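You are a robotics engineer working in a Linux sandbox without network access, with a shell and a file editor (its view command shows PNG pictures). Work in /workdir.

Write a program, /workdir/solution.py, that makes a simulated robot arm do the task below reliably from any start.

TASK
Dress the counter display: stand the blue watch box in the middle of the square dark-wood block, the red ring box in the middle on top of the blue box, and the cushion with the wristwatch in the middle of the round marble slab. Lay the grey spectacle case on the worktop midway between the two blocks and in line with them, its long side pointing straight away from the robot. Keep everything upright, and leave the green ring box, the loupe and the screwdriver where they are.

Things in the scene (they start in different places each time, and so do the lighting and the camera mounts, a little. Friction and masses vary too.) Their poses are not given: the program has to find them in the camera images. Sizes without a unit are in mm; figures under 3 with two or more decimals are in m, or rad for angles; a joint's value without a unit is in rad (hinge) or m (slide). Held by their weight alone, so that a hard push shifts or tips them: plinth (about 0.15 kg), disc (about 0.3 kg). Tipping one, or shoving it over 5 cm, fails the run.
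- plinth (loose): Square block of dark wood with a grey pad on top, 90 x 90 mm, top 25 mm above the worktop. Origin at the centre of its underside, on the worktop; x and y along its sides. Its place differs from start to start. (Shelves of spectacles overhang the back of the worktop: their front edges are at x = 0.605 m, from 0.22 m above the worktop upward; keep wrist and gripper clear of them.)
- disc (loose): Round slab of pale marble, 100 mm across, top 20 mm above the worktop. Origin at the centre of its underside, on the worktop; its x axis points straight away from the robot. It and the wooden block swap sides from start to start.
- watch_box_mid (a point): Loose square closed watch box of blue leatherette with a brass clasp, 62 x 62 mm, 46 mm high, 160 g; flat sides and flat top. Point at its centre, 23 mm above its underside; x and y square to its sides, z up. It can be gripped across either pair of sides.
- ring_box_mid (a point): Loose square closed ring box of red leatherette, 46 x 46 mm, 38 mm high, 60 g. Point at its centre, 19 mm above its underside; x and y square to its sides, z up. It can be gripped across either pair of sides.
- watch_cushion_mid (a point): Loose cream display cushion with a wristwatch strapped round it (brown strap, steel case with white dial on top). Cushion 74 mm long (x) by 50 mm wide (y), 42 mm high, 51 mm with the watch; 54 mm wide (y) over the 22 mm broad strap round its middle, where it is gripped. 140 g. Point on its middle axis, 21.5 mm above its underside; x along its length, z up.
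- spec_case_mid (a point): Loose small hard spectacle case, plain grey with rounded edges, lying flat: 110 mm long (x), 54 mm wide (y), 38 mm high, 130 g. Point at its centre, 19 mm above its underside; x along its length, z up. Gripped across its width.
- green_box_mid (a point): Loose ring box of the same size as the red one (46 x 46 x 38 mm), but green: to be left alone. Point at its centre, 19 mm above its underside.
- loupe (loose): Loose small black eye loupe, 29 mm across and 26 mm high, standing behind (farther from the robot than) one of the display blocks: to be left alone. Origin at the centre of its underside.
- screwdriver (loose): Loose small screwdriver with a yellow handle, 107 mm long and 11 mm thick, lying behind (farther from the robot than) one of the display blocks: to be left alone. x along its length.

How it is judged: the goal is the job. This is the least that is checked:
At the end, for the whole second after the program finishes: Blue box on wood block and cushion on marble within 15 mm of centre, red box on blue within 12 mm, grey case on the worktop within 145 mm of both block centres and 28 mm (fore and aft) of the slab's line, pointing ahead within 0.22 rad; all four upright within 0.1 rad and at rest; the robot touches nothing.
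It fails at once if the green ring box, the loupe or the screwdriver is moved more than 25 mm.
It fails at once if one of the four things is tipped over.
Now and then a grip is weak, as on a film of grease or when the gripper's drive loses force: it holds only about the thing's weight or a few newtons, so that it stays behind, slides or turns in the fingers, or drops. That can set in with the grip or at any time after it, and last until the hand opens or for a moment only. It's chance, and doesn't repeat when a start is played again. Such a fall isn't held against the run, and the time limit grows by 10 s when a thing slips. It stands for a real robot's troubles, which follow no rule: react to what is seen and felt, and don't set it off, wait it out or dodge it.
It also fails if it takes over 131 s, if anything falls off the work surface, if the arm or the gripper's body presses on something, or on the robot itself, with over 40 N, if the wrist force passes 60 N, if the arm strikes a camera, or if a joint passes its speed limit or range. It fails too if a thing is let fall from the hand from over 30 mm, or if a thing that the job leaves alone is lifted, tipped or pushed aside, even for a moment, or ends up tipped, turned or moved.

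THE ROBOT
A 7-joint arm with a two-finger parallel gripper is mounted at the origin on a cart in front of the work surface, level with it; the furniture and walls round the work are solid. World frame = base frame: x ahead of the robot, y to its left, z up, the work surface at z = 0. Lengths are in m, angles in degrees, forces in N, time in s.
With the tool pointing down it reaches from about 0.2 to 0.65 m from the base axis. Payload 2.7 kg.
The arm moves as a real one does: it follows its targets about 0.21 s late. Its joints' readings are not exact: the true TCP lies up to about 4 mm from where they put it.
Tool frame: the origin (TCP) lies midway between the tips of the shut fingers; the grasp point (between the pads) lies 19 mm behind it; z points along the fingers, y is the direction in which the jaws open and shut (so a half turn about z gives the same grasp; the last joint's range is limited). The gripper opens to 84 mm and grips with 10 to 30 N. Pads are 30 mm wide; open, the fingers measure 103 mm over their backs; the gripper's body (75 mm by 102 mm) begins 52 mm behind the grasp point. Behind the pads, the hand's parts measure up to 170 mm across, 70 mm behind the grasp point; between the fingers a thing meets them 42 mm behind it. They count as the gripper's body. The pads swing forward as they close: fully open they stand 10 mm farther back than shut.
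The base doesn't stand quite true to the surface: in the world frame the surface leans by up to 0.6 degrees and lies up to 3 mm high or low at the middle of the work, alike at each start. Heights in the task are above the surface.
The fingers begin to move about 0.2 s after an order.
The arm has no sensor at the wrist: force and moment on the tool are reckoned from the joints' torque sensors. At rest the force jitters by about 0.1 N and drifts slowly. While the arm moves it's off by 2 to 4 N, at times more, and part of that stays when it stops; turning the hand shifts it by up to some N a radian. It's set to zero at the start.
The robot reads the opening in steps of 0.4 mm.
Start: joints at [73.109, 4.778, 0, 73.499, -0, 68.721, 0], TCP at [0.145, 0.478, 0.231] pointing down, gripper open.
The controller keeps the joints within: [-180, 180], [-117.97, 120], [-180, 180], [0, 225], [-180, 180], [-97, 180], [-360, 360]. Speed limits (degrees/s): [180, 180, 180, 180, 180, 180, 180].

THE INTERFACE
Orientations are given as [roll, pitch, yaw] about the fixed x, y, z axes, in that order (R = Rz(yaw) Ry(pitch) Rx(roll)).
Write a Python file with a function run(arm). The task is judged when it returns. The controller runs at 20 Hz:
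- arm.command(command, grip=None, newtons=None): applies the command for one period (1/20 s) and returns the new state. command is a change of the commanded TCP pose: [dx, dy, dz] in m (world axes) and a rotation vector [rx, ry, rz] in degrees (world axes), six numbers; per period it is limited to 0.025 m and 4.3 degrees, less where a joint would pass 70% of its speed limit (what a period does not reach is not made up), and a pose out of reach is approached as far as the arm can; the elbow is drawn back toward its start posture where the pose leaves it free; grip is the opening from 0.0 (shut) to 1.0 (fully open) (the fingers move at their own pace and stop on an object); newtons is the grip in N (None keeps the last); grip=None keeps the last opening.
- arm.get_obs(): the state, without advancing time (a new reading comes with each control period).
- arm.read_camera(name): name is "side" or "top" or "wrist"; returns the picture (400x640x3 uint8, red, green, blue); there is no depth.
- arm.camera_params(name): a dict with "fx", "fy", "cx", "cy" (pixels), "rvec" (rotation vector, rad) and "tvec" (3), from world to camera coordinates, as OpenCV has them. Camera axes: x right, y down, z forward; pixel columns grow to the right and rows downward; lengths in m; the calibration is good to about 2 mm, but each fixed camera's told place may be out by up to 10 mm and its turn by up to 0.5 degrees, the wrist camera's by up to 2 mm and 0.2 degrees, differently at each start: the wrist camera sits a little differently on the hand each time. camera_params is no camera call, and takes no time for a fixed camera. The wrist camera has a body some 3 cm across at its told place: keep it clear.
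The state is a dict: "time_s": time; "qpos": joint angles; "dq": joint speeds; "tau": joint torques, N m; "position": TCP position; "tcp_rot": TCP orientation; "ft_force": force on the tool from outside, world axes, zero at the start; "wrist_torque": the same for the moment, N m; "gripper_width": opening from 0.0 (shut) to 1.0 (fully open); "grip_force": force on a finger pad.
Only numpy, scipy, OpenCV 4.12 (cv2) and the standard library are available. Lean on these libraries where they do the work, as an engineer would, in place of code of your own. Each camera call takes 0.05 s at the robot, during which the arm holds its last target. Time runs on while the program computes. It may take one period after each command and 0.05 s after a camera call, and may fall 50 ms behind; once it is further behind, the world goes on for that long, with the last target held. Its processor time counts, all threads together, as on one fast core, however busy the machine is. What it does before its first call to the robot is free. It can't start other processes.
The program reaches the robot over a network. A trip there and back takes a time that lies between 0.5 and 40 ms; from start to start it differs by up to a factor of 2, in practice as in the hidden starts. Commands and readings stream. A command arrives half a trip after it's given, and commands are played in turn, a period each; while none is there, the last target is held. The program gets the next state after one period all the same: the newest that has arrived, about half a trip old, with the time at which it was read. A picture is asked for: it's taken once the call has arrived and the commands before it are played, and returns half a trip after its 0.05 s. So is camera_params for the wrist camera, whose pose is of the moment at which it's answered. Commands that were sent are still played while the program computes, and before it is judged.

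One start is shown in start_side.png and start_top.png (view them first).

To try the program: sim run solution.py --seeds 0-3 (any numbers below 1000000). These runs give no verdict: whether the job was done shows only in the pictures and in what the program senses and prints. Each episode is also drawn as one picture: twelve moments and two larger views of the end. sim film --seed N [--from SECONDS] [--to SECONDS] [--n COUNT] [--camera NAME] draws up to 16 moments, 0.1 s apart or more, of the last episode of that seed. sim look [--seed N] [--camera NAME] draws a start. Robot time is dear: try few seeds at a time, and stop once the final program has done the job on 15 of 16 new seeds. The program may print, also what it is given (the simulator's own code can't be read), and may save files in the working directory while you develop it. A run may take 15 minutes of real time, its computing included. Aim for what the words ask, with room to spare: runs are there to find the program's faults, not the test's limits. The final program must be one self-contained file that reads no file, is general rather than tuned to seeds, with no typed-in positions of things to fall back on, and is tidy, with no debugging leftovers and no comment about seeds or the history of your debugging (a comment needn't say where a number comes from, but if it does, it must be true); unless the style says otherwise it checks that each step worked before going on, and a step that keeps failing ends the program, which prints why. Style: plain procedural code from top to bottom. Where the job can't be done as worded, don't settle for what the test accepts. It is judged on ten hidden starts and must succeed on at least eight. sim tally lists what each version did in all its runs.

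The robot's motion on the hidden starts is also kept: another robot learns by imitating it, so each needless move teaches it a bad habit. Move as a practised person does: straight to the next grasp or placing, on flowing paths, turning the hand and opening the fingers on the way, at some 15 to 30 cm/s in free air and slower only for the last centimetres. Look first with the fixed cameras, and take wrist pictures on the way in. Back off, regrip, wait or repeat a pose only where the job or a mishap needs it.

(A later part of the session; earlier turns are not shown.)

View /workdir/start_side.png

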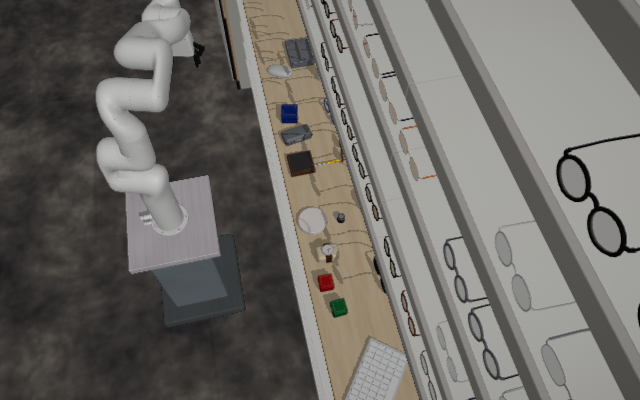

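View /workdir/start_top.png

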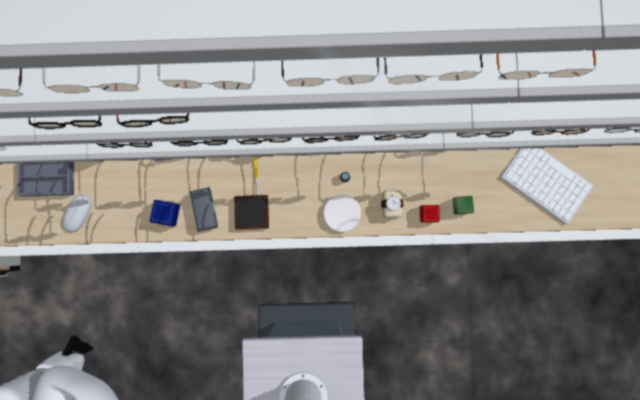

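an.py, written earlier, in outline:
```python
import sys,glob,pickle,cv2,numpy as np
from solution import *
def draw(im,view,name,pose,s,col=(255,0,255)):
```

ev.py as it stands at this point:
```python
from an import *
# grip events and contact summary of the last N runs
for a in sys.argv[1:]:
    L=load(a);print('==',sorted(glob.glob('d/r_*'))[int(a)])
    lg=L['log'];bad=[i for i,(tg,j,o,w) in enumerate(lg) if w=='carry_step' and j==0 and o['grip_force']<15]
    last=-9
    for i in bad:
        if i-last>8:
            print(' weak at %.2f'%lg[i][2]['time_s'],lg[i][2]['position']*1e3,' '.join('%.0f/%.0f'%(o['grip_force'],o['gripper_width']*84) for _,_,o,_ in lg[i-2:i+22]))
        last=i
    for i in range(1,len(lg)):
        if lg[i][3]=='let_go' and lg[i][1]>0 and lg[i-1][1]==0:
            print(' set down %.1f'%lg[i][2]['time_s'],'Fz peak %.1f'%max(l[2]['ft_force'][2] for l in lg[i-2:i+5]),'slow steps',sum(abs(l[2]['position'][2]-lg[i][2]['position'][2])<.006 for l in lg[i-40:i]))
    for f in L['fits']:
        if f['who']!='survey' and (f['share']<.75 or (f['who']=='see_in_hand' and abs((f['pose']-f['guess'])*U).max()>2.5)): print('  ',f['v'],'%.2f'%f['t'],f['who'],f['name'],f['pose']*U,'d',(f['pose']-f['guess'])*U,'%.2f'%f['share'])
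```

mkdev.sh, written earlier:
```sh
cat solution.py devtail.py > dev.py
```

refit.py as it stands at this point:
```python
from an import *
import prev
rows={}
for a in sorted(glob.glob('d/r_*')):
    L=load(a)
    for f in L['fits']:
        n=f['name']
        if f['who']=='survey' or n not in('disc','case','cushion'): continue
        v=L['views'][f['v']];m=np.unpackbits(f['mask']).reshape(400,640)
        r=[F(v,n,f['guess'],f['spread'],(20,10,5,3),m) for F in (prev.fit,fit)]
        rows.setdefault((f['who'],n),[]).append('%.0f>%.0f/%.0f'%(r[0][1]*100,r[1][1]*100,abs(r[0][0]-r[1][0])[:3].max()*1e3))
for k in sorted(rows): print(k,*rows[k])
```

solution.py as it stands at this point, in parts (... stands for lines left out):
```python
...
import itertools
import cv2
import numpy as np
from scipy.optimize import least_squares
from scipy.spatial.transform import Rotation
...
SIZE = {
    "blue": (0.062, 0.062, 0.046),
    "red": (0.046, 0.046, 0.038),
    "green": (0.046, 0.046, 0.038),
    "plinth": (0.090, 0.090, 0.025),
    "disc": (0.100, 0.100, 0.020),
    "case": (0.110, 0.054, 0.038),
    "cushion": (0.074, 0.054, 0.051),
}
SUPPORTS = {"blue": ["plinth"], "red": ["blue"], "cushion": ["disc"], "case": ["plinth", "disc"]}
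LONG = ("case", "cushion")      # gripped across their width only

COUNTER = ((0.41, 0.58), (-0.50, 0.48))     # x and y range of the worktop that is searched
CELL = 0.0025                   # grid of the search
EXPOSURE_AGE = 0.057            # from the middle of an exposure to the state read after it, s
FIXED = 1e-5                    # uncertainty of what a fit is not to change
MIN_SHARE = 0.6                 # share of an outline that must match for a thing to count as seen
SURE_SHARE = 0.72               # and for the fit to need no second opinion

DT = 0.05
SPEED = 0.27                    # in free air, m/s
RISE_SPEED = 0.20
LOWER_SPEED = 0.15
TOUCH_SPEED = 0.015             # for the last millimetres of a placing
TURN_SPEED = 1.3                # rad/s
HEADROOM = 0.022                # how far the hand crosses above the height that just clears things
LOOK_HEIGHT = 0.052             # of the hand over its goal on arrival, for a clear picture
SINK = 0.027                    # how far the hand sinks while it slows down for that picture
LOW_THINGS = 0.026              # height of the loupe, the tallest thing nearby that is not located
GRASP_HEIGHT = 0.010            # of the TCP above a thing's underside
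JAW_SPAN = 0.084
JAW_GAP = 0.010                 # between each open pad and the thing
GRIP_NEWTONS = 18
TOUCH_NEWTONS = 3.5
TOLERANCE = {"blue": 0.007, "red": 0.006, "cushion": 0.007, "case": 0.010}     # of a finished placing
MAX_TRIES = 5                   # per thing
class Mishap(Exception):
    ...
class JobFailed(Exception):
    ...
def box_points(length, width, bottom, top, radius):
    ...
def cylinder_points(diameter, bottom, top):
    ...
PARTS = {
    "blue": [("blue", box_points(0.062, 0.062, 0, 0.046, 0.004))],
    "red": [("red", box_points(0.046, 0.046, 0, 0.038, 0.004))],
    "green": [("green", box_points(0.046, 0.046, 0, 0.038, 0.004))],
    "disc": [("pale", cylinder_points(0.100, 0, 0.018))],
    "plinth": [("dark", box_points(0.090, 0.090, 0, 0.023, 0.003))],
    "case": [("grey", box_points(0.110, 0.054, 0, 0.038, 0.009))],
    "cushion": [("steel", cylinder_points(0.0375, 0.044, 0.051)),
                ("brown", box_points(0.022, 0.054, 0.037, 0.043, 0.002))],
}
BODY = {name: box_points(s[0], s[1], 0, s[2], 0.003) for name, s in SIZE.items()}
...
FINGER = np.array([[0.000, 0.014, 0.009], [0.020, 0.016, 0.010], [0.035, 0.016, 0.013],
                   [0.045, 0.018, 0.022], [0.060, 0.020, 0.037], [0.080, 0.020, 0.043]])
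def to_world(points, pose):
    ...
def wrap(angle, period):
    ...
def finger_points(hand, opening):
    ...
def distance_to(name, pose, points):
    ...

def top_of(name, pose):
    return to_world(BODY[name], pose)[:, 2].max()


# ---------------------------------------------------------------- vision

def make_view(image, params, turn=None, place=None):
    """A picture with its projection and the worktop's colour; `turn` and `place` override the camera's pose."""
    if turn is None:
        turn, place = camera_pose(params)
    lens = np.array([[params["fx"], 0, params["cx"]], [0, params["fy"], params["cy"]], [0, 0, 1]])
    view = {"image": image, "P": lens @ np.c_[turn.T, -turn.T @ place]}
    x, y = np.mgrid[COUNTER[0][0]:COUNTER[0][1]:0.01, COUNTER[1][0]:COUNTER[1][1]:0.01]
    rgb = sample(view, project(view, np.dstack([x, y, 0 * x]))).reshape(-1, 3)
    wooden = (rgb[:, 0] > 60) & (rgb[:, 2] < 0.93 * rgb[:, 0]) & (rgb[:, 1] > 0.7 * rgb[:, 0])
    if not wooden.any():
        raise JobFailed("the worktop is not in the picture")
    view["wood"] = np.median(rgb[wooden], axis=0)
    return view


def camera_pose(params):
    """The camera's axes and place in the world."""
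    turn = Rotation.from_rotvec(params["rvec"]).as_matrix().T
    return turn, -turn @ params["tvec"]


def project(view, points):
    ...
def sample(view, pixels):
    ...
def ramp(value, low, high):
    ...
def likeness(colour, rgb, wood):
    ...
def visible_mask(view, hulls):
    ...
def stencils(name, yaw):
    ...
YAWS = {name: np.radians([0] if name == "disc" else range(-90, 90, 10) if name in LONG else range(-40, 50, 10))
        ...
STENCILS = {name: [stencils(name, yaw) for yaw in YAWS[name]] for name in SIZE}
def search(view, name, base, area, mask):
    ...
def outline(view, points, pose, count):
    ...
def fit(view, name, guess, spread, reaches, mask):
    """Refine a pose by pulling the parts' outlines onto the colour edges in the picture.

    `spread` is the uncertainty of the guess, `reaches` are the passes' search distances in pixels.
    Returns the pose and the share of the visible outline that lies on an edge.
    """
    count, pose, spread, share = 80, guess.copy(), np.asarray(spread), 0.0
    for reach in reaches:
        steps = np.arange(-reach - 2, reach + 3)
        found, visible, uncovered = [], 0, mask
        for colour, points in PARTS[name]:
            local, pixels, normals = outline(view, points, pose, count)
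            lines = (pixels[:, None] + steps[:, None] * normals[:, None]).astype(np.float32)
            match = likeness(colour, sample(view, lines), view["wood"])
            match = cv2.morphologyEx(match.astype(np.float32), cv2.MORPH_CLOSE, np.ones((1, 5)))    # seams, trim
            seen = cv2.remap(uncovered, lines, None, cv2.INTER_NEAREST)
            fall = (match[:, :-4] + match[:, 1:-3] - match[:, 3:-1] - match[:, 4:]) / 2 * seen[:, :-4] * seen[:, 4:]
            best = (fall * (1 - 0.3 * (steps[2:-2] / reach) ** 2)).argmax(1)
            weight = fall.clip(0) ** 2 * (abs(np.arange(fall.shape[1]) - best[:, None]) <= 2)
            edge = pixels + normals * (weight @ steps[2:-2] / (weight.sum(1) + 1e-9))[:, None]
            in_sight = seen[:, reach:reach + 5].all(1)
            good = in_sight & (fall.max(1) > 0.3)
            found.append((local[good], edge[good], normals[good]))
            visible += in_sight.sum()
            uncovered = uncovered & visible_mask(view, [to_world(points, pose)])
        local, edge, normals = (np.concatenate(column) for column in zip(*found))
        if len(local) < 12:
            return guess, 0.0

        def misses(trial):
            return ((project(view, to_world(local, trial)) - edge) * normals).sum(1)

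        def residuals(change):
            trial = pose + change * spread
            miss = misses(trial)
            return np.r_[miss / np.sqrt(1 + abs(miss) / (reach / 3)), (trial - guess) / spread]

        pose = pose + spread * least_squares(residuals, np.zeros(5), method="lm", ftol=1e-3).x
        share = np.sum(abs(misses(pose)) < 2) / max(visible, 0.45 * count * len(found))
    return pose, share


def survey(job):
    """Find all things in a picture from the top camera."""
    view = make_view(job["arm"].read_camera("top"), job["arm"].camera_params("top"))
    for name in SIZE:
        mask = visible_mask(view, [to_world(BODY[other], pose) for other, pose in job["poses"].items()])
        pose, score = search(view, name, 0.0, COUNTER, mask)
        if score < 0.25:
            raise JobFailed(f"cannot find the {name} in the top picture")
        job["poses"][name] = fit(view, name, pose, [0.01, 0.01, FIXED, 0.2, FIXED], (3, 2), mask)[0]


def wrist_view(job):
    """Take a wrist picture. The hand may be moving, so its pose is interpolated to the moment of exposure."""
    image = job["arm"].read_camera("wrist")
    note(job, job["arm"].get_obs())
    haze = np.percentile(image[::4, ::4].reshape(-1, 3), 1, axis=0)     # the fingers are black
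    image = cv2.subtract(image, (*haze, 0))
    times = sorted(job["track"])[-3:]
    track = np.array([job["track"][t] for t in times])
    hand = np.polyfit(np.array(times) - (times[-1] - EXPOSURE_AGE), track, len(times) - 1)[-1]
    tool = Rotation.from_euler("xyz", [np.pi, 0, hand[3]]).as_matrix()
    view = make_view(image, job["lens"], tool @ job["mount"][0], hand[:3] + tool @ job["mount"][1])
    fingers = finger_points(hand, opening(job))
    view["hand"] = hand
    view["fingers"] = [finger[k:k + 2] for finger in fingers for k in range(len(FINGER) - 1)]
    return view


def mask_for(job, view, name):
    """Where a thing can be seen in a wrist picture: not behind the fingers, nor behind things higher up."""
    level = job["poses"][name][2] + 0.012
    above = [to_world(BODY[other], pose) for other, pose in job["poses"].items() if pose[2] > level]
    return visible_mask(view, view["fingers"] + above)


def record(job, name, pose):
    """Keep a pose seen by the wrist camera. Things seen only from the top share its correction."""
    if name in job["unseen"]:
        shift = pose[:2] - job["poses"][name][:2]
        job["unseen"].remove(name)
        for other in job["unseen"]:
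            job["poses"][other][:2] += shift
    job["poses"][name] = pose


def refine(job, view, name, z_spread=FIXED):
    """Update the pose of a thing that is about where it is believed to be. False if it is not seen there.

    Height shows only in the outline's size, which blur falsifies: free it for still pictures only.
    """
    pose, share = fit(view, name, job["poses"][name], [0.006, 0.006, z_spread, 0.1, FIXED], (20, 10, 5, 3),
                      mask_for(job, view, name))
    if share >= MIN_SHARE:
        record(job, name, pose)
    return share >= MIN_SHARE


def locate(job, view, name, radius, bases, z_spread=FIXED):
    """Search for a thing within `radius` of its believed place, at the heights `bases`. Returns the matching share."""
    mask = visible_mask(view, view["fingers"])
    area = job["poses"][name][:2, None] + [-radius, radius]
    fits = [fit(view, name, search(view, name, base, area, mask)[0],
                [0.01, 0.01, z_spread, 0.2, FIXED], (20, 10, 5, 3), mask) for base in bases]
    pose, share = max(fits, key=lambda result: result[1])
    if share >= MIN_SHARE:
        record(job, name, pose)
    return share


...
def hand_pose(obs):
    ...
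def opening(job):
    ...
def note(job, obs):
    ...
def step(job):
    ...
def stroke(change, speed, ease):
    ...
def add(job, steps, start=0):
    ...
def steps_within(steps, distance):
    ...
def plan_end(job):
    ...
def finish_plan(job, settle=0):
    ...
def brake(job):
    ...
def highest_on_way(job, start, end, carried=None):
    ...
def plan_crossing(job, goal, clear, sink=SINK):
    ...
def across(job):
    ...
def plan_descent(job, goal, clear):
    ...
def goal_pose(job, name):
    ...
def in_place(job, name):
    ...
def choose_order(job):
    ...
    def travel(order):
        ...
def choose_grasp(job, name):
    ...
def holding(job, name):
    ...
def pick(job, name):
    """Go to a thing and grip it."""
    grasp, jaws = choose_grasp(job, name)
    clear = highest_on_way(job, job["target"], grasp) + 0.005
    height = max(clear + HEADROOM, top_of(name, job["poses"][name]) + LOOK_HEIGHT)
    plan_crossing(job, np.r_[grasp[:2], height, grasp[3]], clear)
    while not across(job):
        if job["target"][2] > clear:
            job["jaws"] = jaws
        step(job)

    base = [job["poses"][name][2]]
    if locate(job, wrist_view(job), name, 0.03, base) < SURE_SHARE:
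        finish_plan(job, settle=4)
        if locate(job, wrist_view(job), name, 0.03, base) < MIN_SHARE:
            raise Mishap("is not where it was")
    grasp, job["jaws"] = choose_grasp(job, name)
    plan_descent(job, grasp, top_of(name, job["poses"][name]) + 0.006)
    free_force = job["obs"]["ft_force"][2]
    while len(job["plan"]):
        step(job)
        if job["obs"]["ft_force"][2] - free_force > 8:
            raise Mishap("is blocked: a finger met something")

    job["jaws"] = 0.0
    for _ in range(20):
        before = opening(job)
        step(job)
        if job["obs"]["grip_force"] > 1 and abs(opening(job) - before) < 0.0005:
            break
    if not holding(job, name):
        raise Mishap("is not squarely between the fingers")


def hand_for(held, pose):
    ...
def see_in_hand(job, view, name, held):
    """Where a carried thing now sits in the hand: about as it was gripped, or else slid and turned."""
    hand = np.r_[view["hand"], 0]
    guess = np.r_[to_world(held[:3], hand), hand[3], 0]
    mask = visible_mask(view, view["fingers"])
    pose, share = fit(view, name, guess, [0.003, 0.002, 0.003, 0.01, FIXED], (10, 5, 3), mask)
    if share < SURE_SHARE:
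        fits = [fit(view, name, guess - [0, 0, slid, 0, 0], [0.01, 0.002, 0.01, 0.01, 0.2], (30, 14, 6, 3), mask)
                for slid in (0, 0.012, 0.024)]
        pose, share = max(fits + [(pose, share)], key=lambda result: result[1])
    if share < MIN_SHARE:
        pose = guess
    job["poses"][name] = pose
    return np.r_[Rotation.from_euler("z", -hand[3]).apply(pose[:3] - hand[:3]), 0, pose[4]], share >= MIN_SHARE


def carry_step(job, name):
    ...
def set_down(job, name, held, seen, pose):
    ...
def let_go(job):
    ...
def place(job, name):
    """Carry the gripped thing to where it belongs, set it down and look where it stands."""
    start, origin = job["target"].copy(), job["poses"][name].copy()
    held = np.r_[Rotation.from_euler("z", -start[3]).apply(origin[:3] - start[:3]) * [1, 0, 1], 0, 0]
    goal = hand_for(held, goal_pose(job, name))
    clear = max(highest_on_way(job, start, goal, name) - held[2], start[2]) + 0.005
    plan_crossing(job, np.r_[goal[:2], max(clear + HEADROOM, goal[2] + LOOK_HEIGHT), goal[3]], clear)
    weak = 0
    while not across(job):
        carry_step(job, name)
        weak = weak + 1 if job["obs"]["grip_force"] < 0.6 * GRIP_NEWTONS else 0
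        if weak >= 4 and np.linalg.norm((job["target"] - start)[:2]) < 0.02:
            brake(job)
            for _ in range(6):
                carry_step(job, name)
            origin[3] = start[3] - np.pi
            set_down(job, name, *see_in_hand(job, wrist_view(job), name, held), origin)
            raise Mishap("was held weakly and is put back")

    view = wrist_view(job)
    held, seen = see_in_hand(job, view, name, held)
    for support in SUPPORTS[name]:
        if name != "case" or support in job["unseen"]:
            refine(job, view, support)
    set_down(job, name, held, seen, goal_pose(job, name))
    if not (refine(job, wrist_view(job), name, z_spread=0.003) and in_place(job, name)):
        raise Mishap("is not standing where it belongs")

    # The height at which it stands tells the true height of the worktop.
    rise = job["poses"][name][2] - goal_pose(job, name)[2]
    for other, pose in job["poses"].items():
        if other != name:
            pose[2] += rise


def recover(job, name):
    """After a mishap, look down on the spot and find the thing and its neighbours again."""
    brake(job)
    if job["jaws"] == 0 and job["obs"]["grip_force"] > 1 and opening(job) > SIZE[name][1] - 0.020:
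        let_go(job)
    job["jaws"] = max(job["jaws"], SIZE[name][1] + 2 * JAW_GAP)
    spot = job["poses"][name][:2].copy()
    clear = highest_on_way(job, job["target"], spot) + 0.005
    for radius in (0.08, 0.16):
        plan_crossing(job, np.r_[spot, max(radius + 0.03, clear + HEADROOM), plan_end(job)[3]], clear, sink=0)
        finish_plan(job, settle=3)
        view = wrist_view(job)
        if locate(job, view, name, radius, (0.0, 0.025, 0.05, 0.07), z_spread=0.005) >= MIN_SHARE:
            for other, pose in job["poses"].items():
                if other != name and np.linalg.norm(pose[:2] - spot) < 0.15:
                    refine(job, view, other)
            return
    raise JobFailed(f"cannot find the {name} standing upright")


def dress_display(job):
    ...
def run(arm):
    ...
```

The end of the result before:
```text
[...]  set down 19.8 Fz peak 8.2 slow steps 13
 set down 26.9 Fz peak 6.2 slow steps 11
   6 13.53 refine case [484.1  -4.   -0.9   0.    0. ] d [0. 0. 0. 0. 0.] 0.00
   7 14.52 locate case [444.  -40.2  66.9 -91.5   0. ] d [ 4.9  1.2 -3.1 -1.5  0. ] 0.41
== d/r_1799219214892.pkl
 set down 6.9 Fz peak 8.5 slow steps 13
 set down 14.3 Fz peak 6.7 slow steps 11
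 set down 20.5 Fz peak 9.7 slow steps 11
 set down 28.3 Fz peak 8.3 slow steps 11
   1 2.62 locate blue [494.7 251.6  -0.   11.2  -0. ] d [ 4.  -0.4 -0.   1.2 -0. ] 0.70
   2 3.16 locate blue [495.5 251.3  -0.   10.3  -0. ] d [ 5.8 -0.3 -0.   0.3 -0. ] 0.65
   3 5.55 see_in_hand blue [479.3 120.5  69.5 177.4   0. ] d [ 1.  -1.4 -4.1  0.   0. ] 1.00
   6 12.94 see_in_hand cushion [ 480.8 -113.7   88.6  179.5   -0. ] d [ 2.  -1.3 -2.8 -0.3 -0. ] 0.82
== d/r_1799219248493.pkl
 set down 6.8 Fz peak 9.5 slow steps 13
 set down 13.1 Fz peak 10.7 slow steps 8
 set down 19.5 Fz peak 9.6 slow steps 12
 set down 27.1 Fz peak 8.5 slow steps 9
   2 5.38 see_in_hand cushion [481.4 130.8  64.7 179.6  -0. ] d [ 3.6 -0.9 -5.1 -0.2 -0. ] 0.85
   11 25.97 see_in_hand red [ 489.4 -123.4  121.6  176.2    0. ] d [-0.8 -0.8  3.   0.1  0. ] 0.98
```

```bash
cd /workdir; python3 an.py -3 | grep -v survey; cp d/m.png d/m1.png;  python3 an.py -2 | grep -v survey; python3 -c "
import cv2,numpy as np
cv2.imwrite('d/m.png',np.vstack([cv2.imread('d/m1.png')[:800],cv2.imread('d/m.png')[:400]]))
from an import *
print([v['wood'] for v in load('-3')['views']])"
```

View /workdir/d/m.png

```text
1 2.63 locate blue [487.6 255.6  -0.  -11.8  -0. ] d [ 5.4 -0.8 -0.  -1.8 -0. ] 0.95 hand [479.5 251.8  98.3 166.9]
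2 5.02 see_in_hand blue [493.3 123.8  71.3 185.8   0. ] d [ 1.2 -0.2 -1.9  0.2  0. ] 0.95 hand [492.1 124.   83.2 185.6]
2 5.02 refine plinth [492.5 114.6  -0.    6.6  -0. ] d [ 0.4 -0.8 -0.  -0.4 -0. ] 1.00 hand [492.1 124.   83.2 185.6]
3 6.55 refine blue [492.6 114.7  24.1   6.9   0. ] d [ 0.1  0.2 -0.9  0.3  0. ] 0.99 hand [491.3 114.7  36.  186.6]
4 8.22 locate case [494.6 352.7  -0.9  -3.4   0. ] d [ 4.9 -0.1 -0.  -3.4  0. ] 0.96 hand [494.8 343.1  94.4 177.6]
5 11.71 see_in_hand case [484.7   6.3  91.5 179.4   0. ] d [ 0.8 -0.4 -2.1 -0.3  0. ] 0.92 hand [483.9   6.6 103.6 179.8]
5 11.71 refine disc [ 475.6 -122.5   -0.9   -2.3   -0. ] d [ 1.6 -3.1  0.  -2.  -0. ] 1.00 hand [483.9   6.6 103.6 179.8]
6 13.53 refine case [484.1  -4.   -0.9   0.    0. ] d [0. 0. 0. 0. 0.] 0.00 hand [483.3  -3.6  10.6 180. ]
7 14.52 locate case [484.1  -3.9  -3.4  -0.3  -0. ] d [ 7.5  0.1 -3.4 -0.3 -0. ] 0.99 hand [485.   -4.  105.2 180. ]
7 14.52 locate case [484.   -3.9  -3.1  -0.3   0. ] d [ 22.4   2.5 -28.1  -0.3   0. ] 1.00 hand [485.   -4.  105.2 180. ]
7 14.52 locate case [483.8  -3.9  -2.6  -0.3   0. ] d [ 44.8  -5.  -52.6  -0.3   0. ] 1.00 hand [485.   -4.  105.2 180. ]
7 14.52 locate case [444.  -40.2  66.9 -91.5   0. ] d [ 4.9  1.2 -3.1 -1.5  0. ] 0.41 hand [485.   -4.  105.2 180. ]
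7 14.52 refine blue [493.6 114.1  24.1   6.9   0. ] d [ 1.  -0.6 -0.   0.   0. ] 1.00 hand [485.   -4.  105.2 180. ]
7 14.52 refine plinth [494.1 114.2  -0.9   6.7  -0. ] d [ 1.6 -0.4 -0.   0.1 -0. ] 1.00 hand [485.   -4.  105.2 180. ]
7 14.52 refine disc [ 475.6 -122.6   -0.9   -2.3   -0. ] d [-0.  -0.1  0.  -0.1 -0. ] 1.00 hand [485.   -4.  105.2 180. ]
8 16.16 locate cushion [ 501.5 -250.7   -0.9   -3.4    0. ] d [ 2.5 -0.3 -0.  -3.4  0. ] 0.97 hand [ 498.7 -241.4   99.3  178. ]
9 18.59 see_in_hand cushion [ 478.9 -131.6   67.2  179.7   -0. ] d [ 1.  -0.3 -0.4 -0.2 -0. ] 0.83 hand [ 477.9 -131.3   77.6  179.9]
9 18.59 refine disc [ 477.  -121.2   -0.9   -1.5   -0. ] d [1.4 1.4 0.  0.9 0. ] 1.00 hand [ 477.9 -131.3   77.6  179.9]
10 20.18 refine cushion [ 476.7 -121.1   18.5   -0.4    0. ] d [-0.3  0.1 -0.6 -0.4  0. ] 0.85 hand [ 476.  -120.9   28.3  180. ]
11 21.85 locate red [ 472.5 -351.    -1.5    3.6    0. ] d [3.4 1.  0.  3.6 0. ] 0.99 hand [ 472.  -342.5   93.8  182.3]
12 25.73 see_in_hand red [493.2 104.3 120.  187.    0. ] d [-0.3 -0.5  1.8  0.   0. ] 0.98 hand [493.5 104.8 128.2 187. ]
12 25.73 refine blue [492.5 114.7  23.5   7.    0. ] d [-1.1  0.6  0.   0.1 -0. ] 1.00 hand [493.5 104.8 128.2 187. ]
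13 27.27 refine red [491.9 114.8  69.9   7.1   0. ] d [-0.6  0.1  0.4  0.2  0. ] 1.00 hand [492.9 115.2  77.3 187. ]
1 2.62 locate blue [494.7 251.6  -0.   11.2  -0. ] d [ 4.  -0.4 -0.   1.2 -0. ] 0.70 hand [495.2 262.1  98.3 186.2]
2 3.16 locate blue [495.5 251.3  -0.   10.3  -0. ] d [ 5.8 -0.3 -0.   0.3 -0. ] 0.65 hand [503.1 256.9  72.2 189.2]
3 5.55 see_in_hand blue [479.3 120.5  69.5 177.4   0. ] d [ 1.  -1.4 -4.1  0.   0. ] 1.00 hand [478.3 121.9  83.6 177.3]
3 5.55 refine plinth [477.8 113.3  -0.   -4.1  -0. ] d [ 1.3  0.7 -0.  -0.5 -0. ] 1.00 hand [478.3 121.9  83.6 177.3]
4 7.30 refine blue [477.9 113.5  21.7  -4.   -0. ] d [ 0.1  0.2 -3.3  0.  -0. ] 1.00 hand [476.8 114.8  35.6 176. ]
5 9.00 locate cushion [495.9 358.7  -3.3  -6.2   0. ] d [ 0.7 -0.7 -0.   3.8  0. ] 0.96 hand [497.1 350.6  96.7 172.2]
6 12.94 see_in_hand cushion [ 480.8 -113.7   88.6  179.5   -0. ] d [ 2.  -1.3 -2.8 -0.3 -0. ] 0.82 hand [ 478.8 -112.5  101.4  179.7]
6 12.94 refine disc [ 482.6 -123.3   -3.3    0.3   -0. ] d [ 4.3 -0.8  0.   0.5 -0. ] 1.00 hand [ 478.8 -112.5  101.4  179.7]
7 14.68 refine cushion [ 482.8 -123.2   16.3    0.9    0. ] d [ 0.2  0.1 -0.4  0.9  0. ] 0.83 hand [ 480.6 -122.1   28.8  180. ]
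8 15.97 locate case [ 491.4 -248.6   -3.7   -0.6   -0. ] d [ 5.6 -0.1  0.  -0.6 -0. ] 0.99 hand [ 490.4 -239.1   91.5  179.4]
9 19.02 see_in_hand case [480.5 -15.3  92.2 180.2   0. ] d [-0.4 -1.5  1.4  0.1  0. ] 0.87 hand [480.9 -13.8 100.8 180.1]
10 20.93 refine case [480.7  -4.8  -3.8   0.   -0. ] d [ 0.5  0.2 -0.1  0.  -0. ] 0.97 hand [480.6  -3.5   5.  180. ]
11 23.17 locate red [ 469.5 -350.2   -3.8    4.7   -0. ] d [ 2.9  0.5 -0.  -5.3 -0. ] 0.97 hand [ 469.6 -340.8   91.5  187. ]
12 27.06 see_in_hand red [477.1 102.2 118.5 176.3   0. ] d [-0.9 -1.2  2.3  0.   0. ] 0.98 hand [478.  103.5 126.2 176.3]
12 27.06 refine blue [478.3 112.6  21.2  -4.3  -0. ] d [ 0.5 -0.9 -0.  -0.3 -0. ] 0.98 hand [478.  103.5 126.2 176.3]
13 28.65 refine red [478.4 112.8  67.2  -4.4  -0. ] d [ 0.   0.2 -0.  -0.1 -0. ] 0.99 hand [479.3 113.9  74.8 175.7]
[array([184., 164., 133.], dtype=float32), array([197., 176., 146.], dtype=float32), array([197.5, 175. , 148. ], dtype=float32), array([199., 178., 150.], dtype=float32), array([166., 146., 122.], dtype=float32), array([190., 168., 141.], dtype=float32), array([151., 135., 128.], dtype=float32), array([192., 171., 143.], dtype=float32), array([174., 153., 128.], dtype=float32), array([175., 149., 123.], dtype=float32), array([178. , 157.5, 130. ], dtype=float32), array([159.5, 137.5, 109. ], dtype=float32), array([191., 176., 151.], dtype=float32), array([195., 178., 150.], dtype=float32)]
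```

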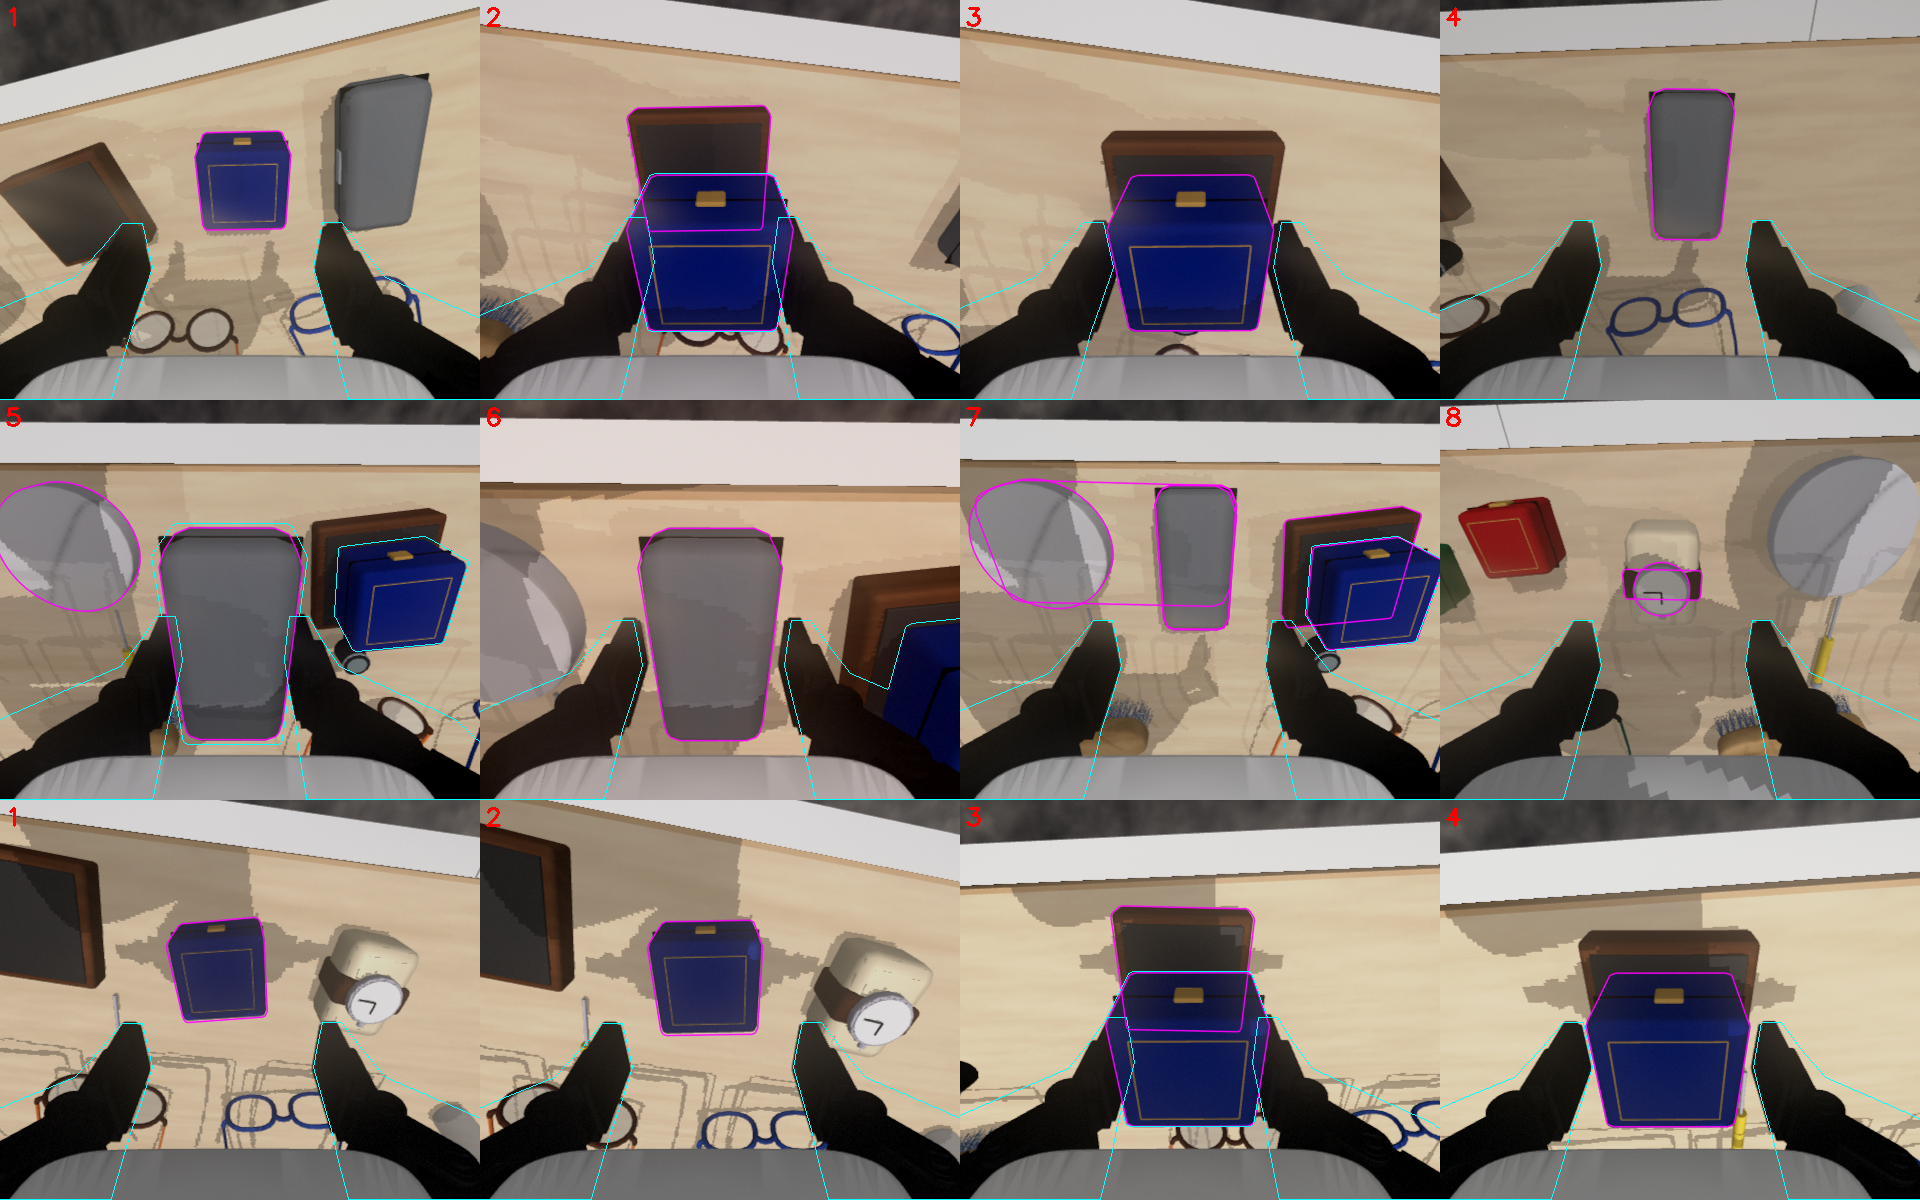

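```bash
cd /workdir; python3 - <<'E'
s=open('solution.py').read()
def rep(a,b):
    global s
    assert s.count(a)==1,a
    s=s.replace(a,b)
def between(a,b,new):
    global s
    i=s.index(a);j=s.index(b,i);s=s[:i]+new+s[j:]
between('def make_view','def camera_pose','''def make_view(image, lens, turn, place, hulls=()):
    """A picture with its projection, and the colour of the worktop where the hulls don't cover it."""
    matrix = np.array([[lens["fx"], 0, lens["cx"]], [0, lens["fy"], lens["cy"]], [0, 0, 1]])
    view = {"image": image, "P": matrix @ np.c_[turn.T, -turn.T @ place]}
    x, y = np.mgrid[COUNTER[0][0]:COUNTER[0][1]:0.005, COUNTER[1][0]:COUNTER[1][1]:0.005]
    pixels = project(view, np.dstack([x, y, 0 * x])).astype(np.float32)
    rgb = sample(view, pixels)[cv2.remap(visible_mask(view, hulls), pixels, None, cv2.INTER_NEAREST) > 0]
    wooden = (rgb[:, 0] > 60) & (rgb[:, 2] < 0.93 * rgb[:, 0]) & (rgb[:, 1] > 0.7 * rgb[:, 0])
    if not wooden.any():
        raise JobFailed("the worktop is not in the picture")
    view["wood"] = np.median(rgb[wooden], axis=0)
    return view


''')
rep('''    view = make_view(job["arm"].read_camera("top"), job["arm"].camera_params("top"))
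    for name in SIZE:
        mask = visible_mask(view, [to_world(BODY[other], pose) for other, pose in job["poses"].items()])''','''    params = job["arm"].camera_params("top")
    view = make_view(job["arm"].read_camera("top"), params, *camera_pose(params))
    for name in SIZE:
        mask = visible_mask(view, bodies(job))''')
rep('def survey(job):','''def bodies(job, above=-np.inf):
    """The hulls of the known things that stand higher than a level."""
    return [to_world(BODY[name], pose) for name, pose in job["poses"].items() if pose[2] > above]


def survey(job):''')
between('    view = make_view(image, job["lens"]','def record','''    fingers = [finger[k:k + 2] for finger in finger_points(hand, opening(job)) for k in range(len(FINGER) - 1)]
    between = to_world(BODY[job["in_hand"]], np.r_[hand, 0] - [0, 0, GRASP_HEIGHT, 0, 0]) if job["in_hand"] else fingers[0]
    view = make_view(image, job["lens"], tool @ job["mount"][0], hand[:3] + tool @ job["mount"][1],
                     fingers + bodies(job) + [between])
    return {**view, "hand": hand, "fingers": fingers}


''')
rep('''    between = to_world(BODY[job["in_hand"]], np.r_[hand, 0] - [0, 0, GRASP_HEIGHT, 0, 0]) if job["in_hand"] else fingers[0]
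    view = make_view(image, job["lens"], tool @ job["mount"][0], hand[:3] + tool @ job["mount"][1],
                     fingers + bodies(job) + [between])''','''    load = [to_world(BODY[carried], np.r_[hand, 0] - [0, 0, GRASP_HEIGHT, 0, 0])] if carried else []
    view = make_view(image, job["lens"], tool @ job["mount"][0], hand[:3] + tool @ job["mount"][1],
                     fingers + load + bodies(job))''')
rep('def wrist_view(job):','def wrist_view(job, carried=None):')
rep('see_in_hand(job, wrist_view(job), name','see_in_hand(job, wrist_view(job, name), name')
rep('''    view = wrist_view(job)
    held, seen''','''    view = wrist_view(job, name)
    held, seen''')
rep('''    pose, share = fit(view, name, job["poses"][name], [0.006, 0.006, z_spread, 0.1, FIXED], (20, 10, 5, 3),
                      mask_for(job, view, name))''','''    guess = job["poses"][name]
    mask = visible_mask(view, view["fingers"] + bodies(job, above=guess[2] + 0.012))
    pose, share = fit(view, name, guess, [0.006, 0.006, z_spread, 0.1, FIXED], (20, 10, 5, 3), mask)''')
rep('abs(miss) / (reach / 3))','abs(miss) / max(2, reach / 3))')
rep('abs(misses(pose)) < 2)','abs(misses(pose)) < 3)')
rep('name, 0.03, base) < MIN_SHARE','name, 0.03, base, z_spread=0.003) < MIN_SHARE')
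s=s.replace('(20, 10, 5, 3)','(20, 10, 5, 4)').replace('(10, 5, 3)','(10, 5, 4)').replace('(30, 14, 6, 3)','(30, 14, 6, 4)')
rep('SURE_SHARE = 0.72 ','SURE_SHARE = 0.75 ')
open('solution.py','w').write(s)
E
cat > refit.py <<'E'
from an import *
rows={}
for a in sorted(glob.glob('d/r_*'))[-8:]:
    L=load(a)
    for f in L['fits']:
        n=f['name']
        if f['who']=='survey': continue
        v=L['views'][f['v']];m=np.unpackbits(f['mask']).reshape(400,640)
        p,s=fit(v,n,f['guess'],f['spread'],f['reaches'][:-1]+(4,),m)
        rows.setdefault((f['who'],n),[]).append('%.0f>%.0f/%.0f'%(f['share']*100,s*100,abs(p-f['pose'])[:3].max()*1e3))
for k in sorted(rows): print(k,*rows[k])
E
python3 refit.py; sh mkdev.sh; sim run dev.py --seeds 200-207 | grep -v "drawn\|printed"; python3 ev.py -8 -7 -6 -5 -4 -3 -2 -1 | grep -v "set down"
```

```text
('locate', 'blue') 100>100/0 85>95/0 100>100/0 99>100/0 100>100/0 95>100/0 70>99/0 65>84/0 100>100/0
('locate', 'case') 100>100/0 98>98/0 96>99/0 100>100/0 81>100/0 96>98/0 99>100/0 100>100/0 100>100/0 41>48/1 99>100/0 94>100/0
('locate', 'cushion') 98>99/0 95>98/0 97>98/0 96>100/0 97>98/0 97>98/0 96>100/0 88>98/0
('locate', 'red') 100>100/0 99>99/0 100>100/0 100>100/0 100>100/0 99>99/0 98>98/0 100>100/0
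('refine', 'blue') 99>99/0 100>100/0 99>99/0 98>100/0 99>100/0 100>100/0 99>100/0 100>100/0 99>100/0 100>100/0 99>99/0 100>100/0 100>100/0 100>100/0 98>100/0 99>100/0 100>100/0
('refine', 'case') 98>96/0 96>98/0 96>98/0 96>96/0 96>96/0 0>0/0 98>88/1 98>99/0
('refine', 'cushion') 85>90/0 84>89/0 87>89/0 81>83/0 84>88/0 85>88/0 83>86/0 86>87/0
('refine', 'disc') 98>99/0 100>100/0 100>100/0 100>100/0 100>100/0 100>100/0 99>99/0 100>100/0 100>100/0 100>100/0 100>100/0 100>100/0 100>100/0
('refine', 'plinth') 100>100/0 100>100/0 100>100/0 100>100/0 100>100/0 100>100/0 100>100/0 100>100/0 100>100/0 100>100/0 100>100/0
('refine', 'red') 99>99/0 96>98/0 99>99/0 99>99/0 99>100/0 100>100/0 99>99/0 99>100/0
('see_in_hand', 'blue') 98>100/0 98>98/0 98>100/0 98>100/0 100>100/0 95>95/0 100>100/0 98>100/0
('see_in_hand', 'case') 93>92/0 92>95/0 93>93/0 93>95/0 95>97/0 92>93/0 87>73/1 97>97/0
('see_in_hand', 'cushion') 88>90/0 85>88/0 81>85/0 87>90/0 85>87/0 83>86/0 82>85/0 85>88/0
('see_in_hand', 'red') 98>98/0 98>100/0 98>98/0 98>98/0 98>100/0 98>100/0 98>98/0 98>98/0
seed 200: ran (33.95 s, 0.33 s of it while the program computed)
  peaks (forces smoothed over 0.04 s; joint_speed as a share of its limit): {'wrist_N': 10.75, 'joint_speed': 0.54}
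    4.0 s: the case slipped out of the fingers
    The display is dressed.
    blue [-0.1  0.5  0. ] red [0.  0.2 0. ] cushion [-0.4  0.1  0. ] case [-0.8 -1.1  0. ] d/r_1799219331755.pkl
seed 201: ran (28.74 s, 0.1 s of it while the program computed)
  peaks (forces smoothed over 0.04 s; joint_speed as a share of its limit): {'wrist_N': 12.66, 'joint_speed': 0.55}
    The display is dressed.
    blue [ 0.6 -0.2  0. ] red [0.6 0.1 0. ] cushion [ 0.   0.2 -0. ] case [0.1 0.  0. ] d/r_1799219320655.pkl
seed 202: ran (34.68 s, 0.34 s of it while the program computed)
  peaks (forces smoothed over 0.04 s; joint_speed as a share of its limit): {'wrist_N': 12.47, 'joint_speed': 0.52}
    25.2 s: the red was held weakly and is put back
    The display is dressed.
    blue [0.1 0.3 0. ] red [0.2 0.1 0. ] cushion [-0.2  0.1  0. ] case [-0.5 -0.4 -0. ] d/r_1799219329108.pkl
seed 203: ran (30.29 s, 0.1 s of it while the program computed)
  peaks (forces smoothed over 0.04 s; joint_speed as a share of its limit): {'wrist_N': 12.42, 'joint_speed': 0.55}
    The display is dressed.
    blue [ 0.1 -0.   0. ] red [-0.   0.2  0. ] cushion [-0.8  0.2  0. ] case [0.4 0.1 0. ] d/r_1799219325482.pkl
seed 204: ran (34.23 s, 0.36 s of it while the program computed)
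  peaks (forces smoothed over 0.04 s; joint_speed as a share of its limit): {'wrist_N': 12.79, 'joint_speed': 0.53}
    4.5 s: the blue slipped out of the fingers
    The display is dressed.
    blue [ 0.1 -0.5  0. ] red [0.5 0.3 0. ] cushion [-0.5  0.2  0. ] case [0.2 0.  0. ] d/r_1799219355965.pkl
seed 205: ran (29.18 s, 0.29 s of it while the program computed)
  peaks (forces smoothed over 0.04 s; joint_speed as a share of its limit): {'wrist_N': 11.05, 'joint_speed': 0.54}
    The display is dressed.
    blue [ 0.1 -0.   0. ] red [0.5 0.2 0. ] cushion [-0.2  0.2  0. ] case [-1.  1. -0.] d/r_1799219356043.pkl
seed 206: ran (28.28 s, 0.22 s of it while the program computed)
  peaks (forces smoothed over 0.04 s; joint_speed as a share of its limit): {'wrist_N': 12.22, 'joint_speed': 0.55}
    The display is dressed.
    blue [ 0.3 -0.2 -0. ] red [-0.2  0.3  0. ] cushion [-0.6  0.2  0. ] case [-0.  -0.9 -0. ] d/r_1799219359151.pkl
seed 207: ran (29.62 s, 0.23 s of it while the program computed)
  peaks (forces smoothed over 0.04 s; joint_speed as a share of its limit): {'wrist_N': 12.27, 'joint_speed': 0.54}
    The display is dressed.
    blue [ 0.1 -0.5  0. ] red [-0.2  0.1 -0. ] cushion [0. 0. 0.] case [-0.5 -0.4 -0. ] d/r_1799219358987.pkl
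8 run
== d/r_1799219320655.pkl
   2 5.20 see_in_hand cushion [493.7 130.9  64.2 179.4  -0. ] d [ 4.4 -1.1 -5.5 -0.6 -0. ] 0.88
== d/r_1799219325482.pkl
   2 4.90 see_in_hand blue [494.6 126.9  69.4 175.   -0. ] d [ 2.  -0.6 -4.2 -0.4 -0. ] 1.00
   5 12.24 see_in_hand cushion [ 487.5 -102.9   87.7  179.4   -0. ] d [ 3.4 -0.4 -3.7 -0.4 -0. ] 0.89
   11 26.61 see_in_hand red [491.3 109.3 118.6 173.    0. ] d [-0.8 -0.3  3.  -0.   0. ] 1.00
== d/r_1799219329108.pkl
 weak at 22.80 [ 494.1 -352.3    8.9] 20/46 20/46 13/46 11/46 10/46 10/46 10/46 10/46 10/46 10/46 10/46 10/46 10/46 10/46 10/46 10/46 10/46 10/46 10/46 10/46 10/46 10/46 10/46 10/46
   2 5.08 see_in_hand blue [485.4 127.3  71.1 183.7  -0. ] d [ 1.4 -1.4 -2.5 -0.  -0. ] 1.00
   11 23.39 see_in_hand red [ 494.2 -352.4   68.5  180.5    0. ] d [-0.7 -1.5  2.8  0.   0. ] 1.00
   12 26.33 locate red [ 452.8 -360.7   69.     0.6   -0. ] d [-1.5 -5.7 -1.  30.7 -0. ] 0.30
== d/r_1799219331755.pkl
 weak at 3.66 [491.8 358.   10.8] 22/54 22/54 7/54 5/54 4/54 4/54 3/54 2/54 0/47 0/36 0/23 0/11 0/1 0/2 0/10 0/17 0/25 0/32 0/40 0/47 0/55 0/62 0/70 0/74
   2 4.84 locate case [465.9 355.9  30.8  -8.4   0. ] d [ -0.8   0.8 -19.2   1.6   0. ] 0.41
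   2 4.84 locate case [442.4 355.5  60.2  14.8   0. ] d [ 5.8 -2.2 -9.8  4.8  0. ] 0.16
   10 22.30 see_in_hand cushion [ 493.8 -119.3   88.7  179.3   -0. ] d [ 3.  -1.2 -3.3 -0.6 -0. ] 0.88
   13 30.35 see_in_hand red [477.2 118.1 119.7 181.6   0. ] d [-0.3 -1.3  3.1  0.7  0. ] 0.98
== d/r_1799219355965.pkl
 weak at 4.10 [488.2 247.6  10.7] 23/62 22/62 11/62 9/62 8/62 7/62 6/62 5/62 6/62 0/56 0/44 0/32 0/20 0/8 0/1 0/8 0/15 0/23 0/30 0/38 0/45 0/53 0/60 0/68
   2 5.29 locate blue [442.3 236.8  70.  -40.    0. ] d [0. 0. 0. 0. 0.] 0.00
   7 15.58 see_in_hand cushion [ 486.2 -108.9   89.4  179.2   -0. ] d [ 2.6 -1.2 -3.2 -0.6 -0. ] 0.88
   13 30.54 see_in_hand red [480.8 116.1 120.4 186.    0. ] d [-1.2 -1.4  3.   0.2  0. ] 1.00
== d/r_1799219356043.pkl
   2 5.91 see_in_hand case [481.9   5.7  66.4 179.9   0. ] d [ 1.4 -1.7 -3.5 -0.3  0. ] 0.97
== d/r_1799219358987.pkl
   2 4.97 see_in_hand blue [481.5 128.4  70.8 181.5   0. ] d [ 1.9 -1.8 -2.8 -0.2  0. ] 1.00
   11 25.93 see_in_hand red [478.7 109.1 120.6 181.3   0. ] d [-0.8 -1.9  3.1  0.1  0. ] 0.98
== d/r_1799219359151.pkl
   2 5.29 see_in_hand blue [492.9 130.5  70.1 176.8  -0. ] d [ 1.5 -0.9 -3.7  0.  -0. ] 1.00
```

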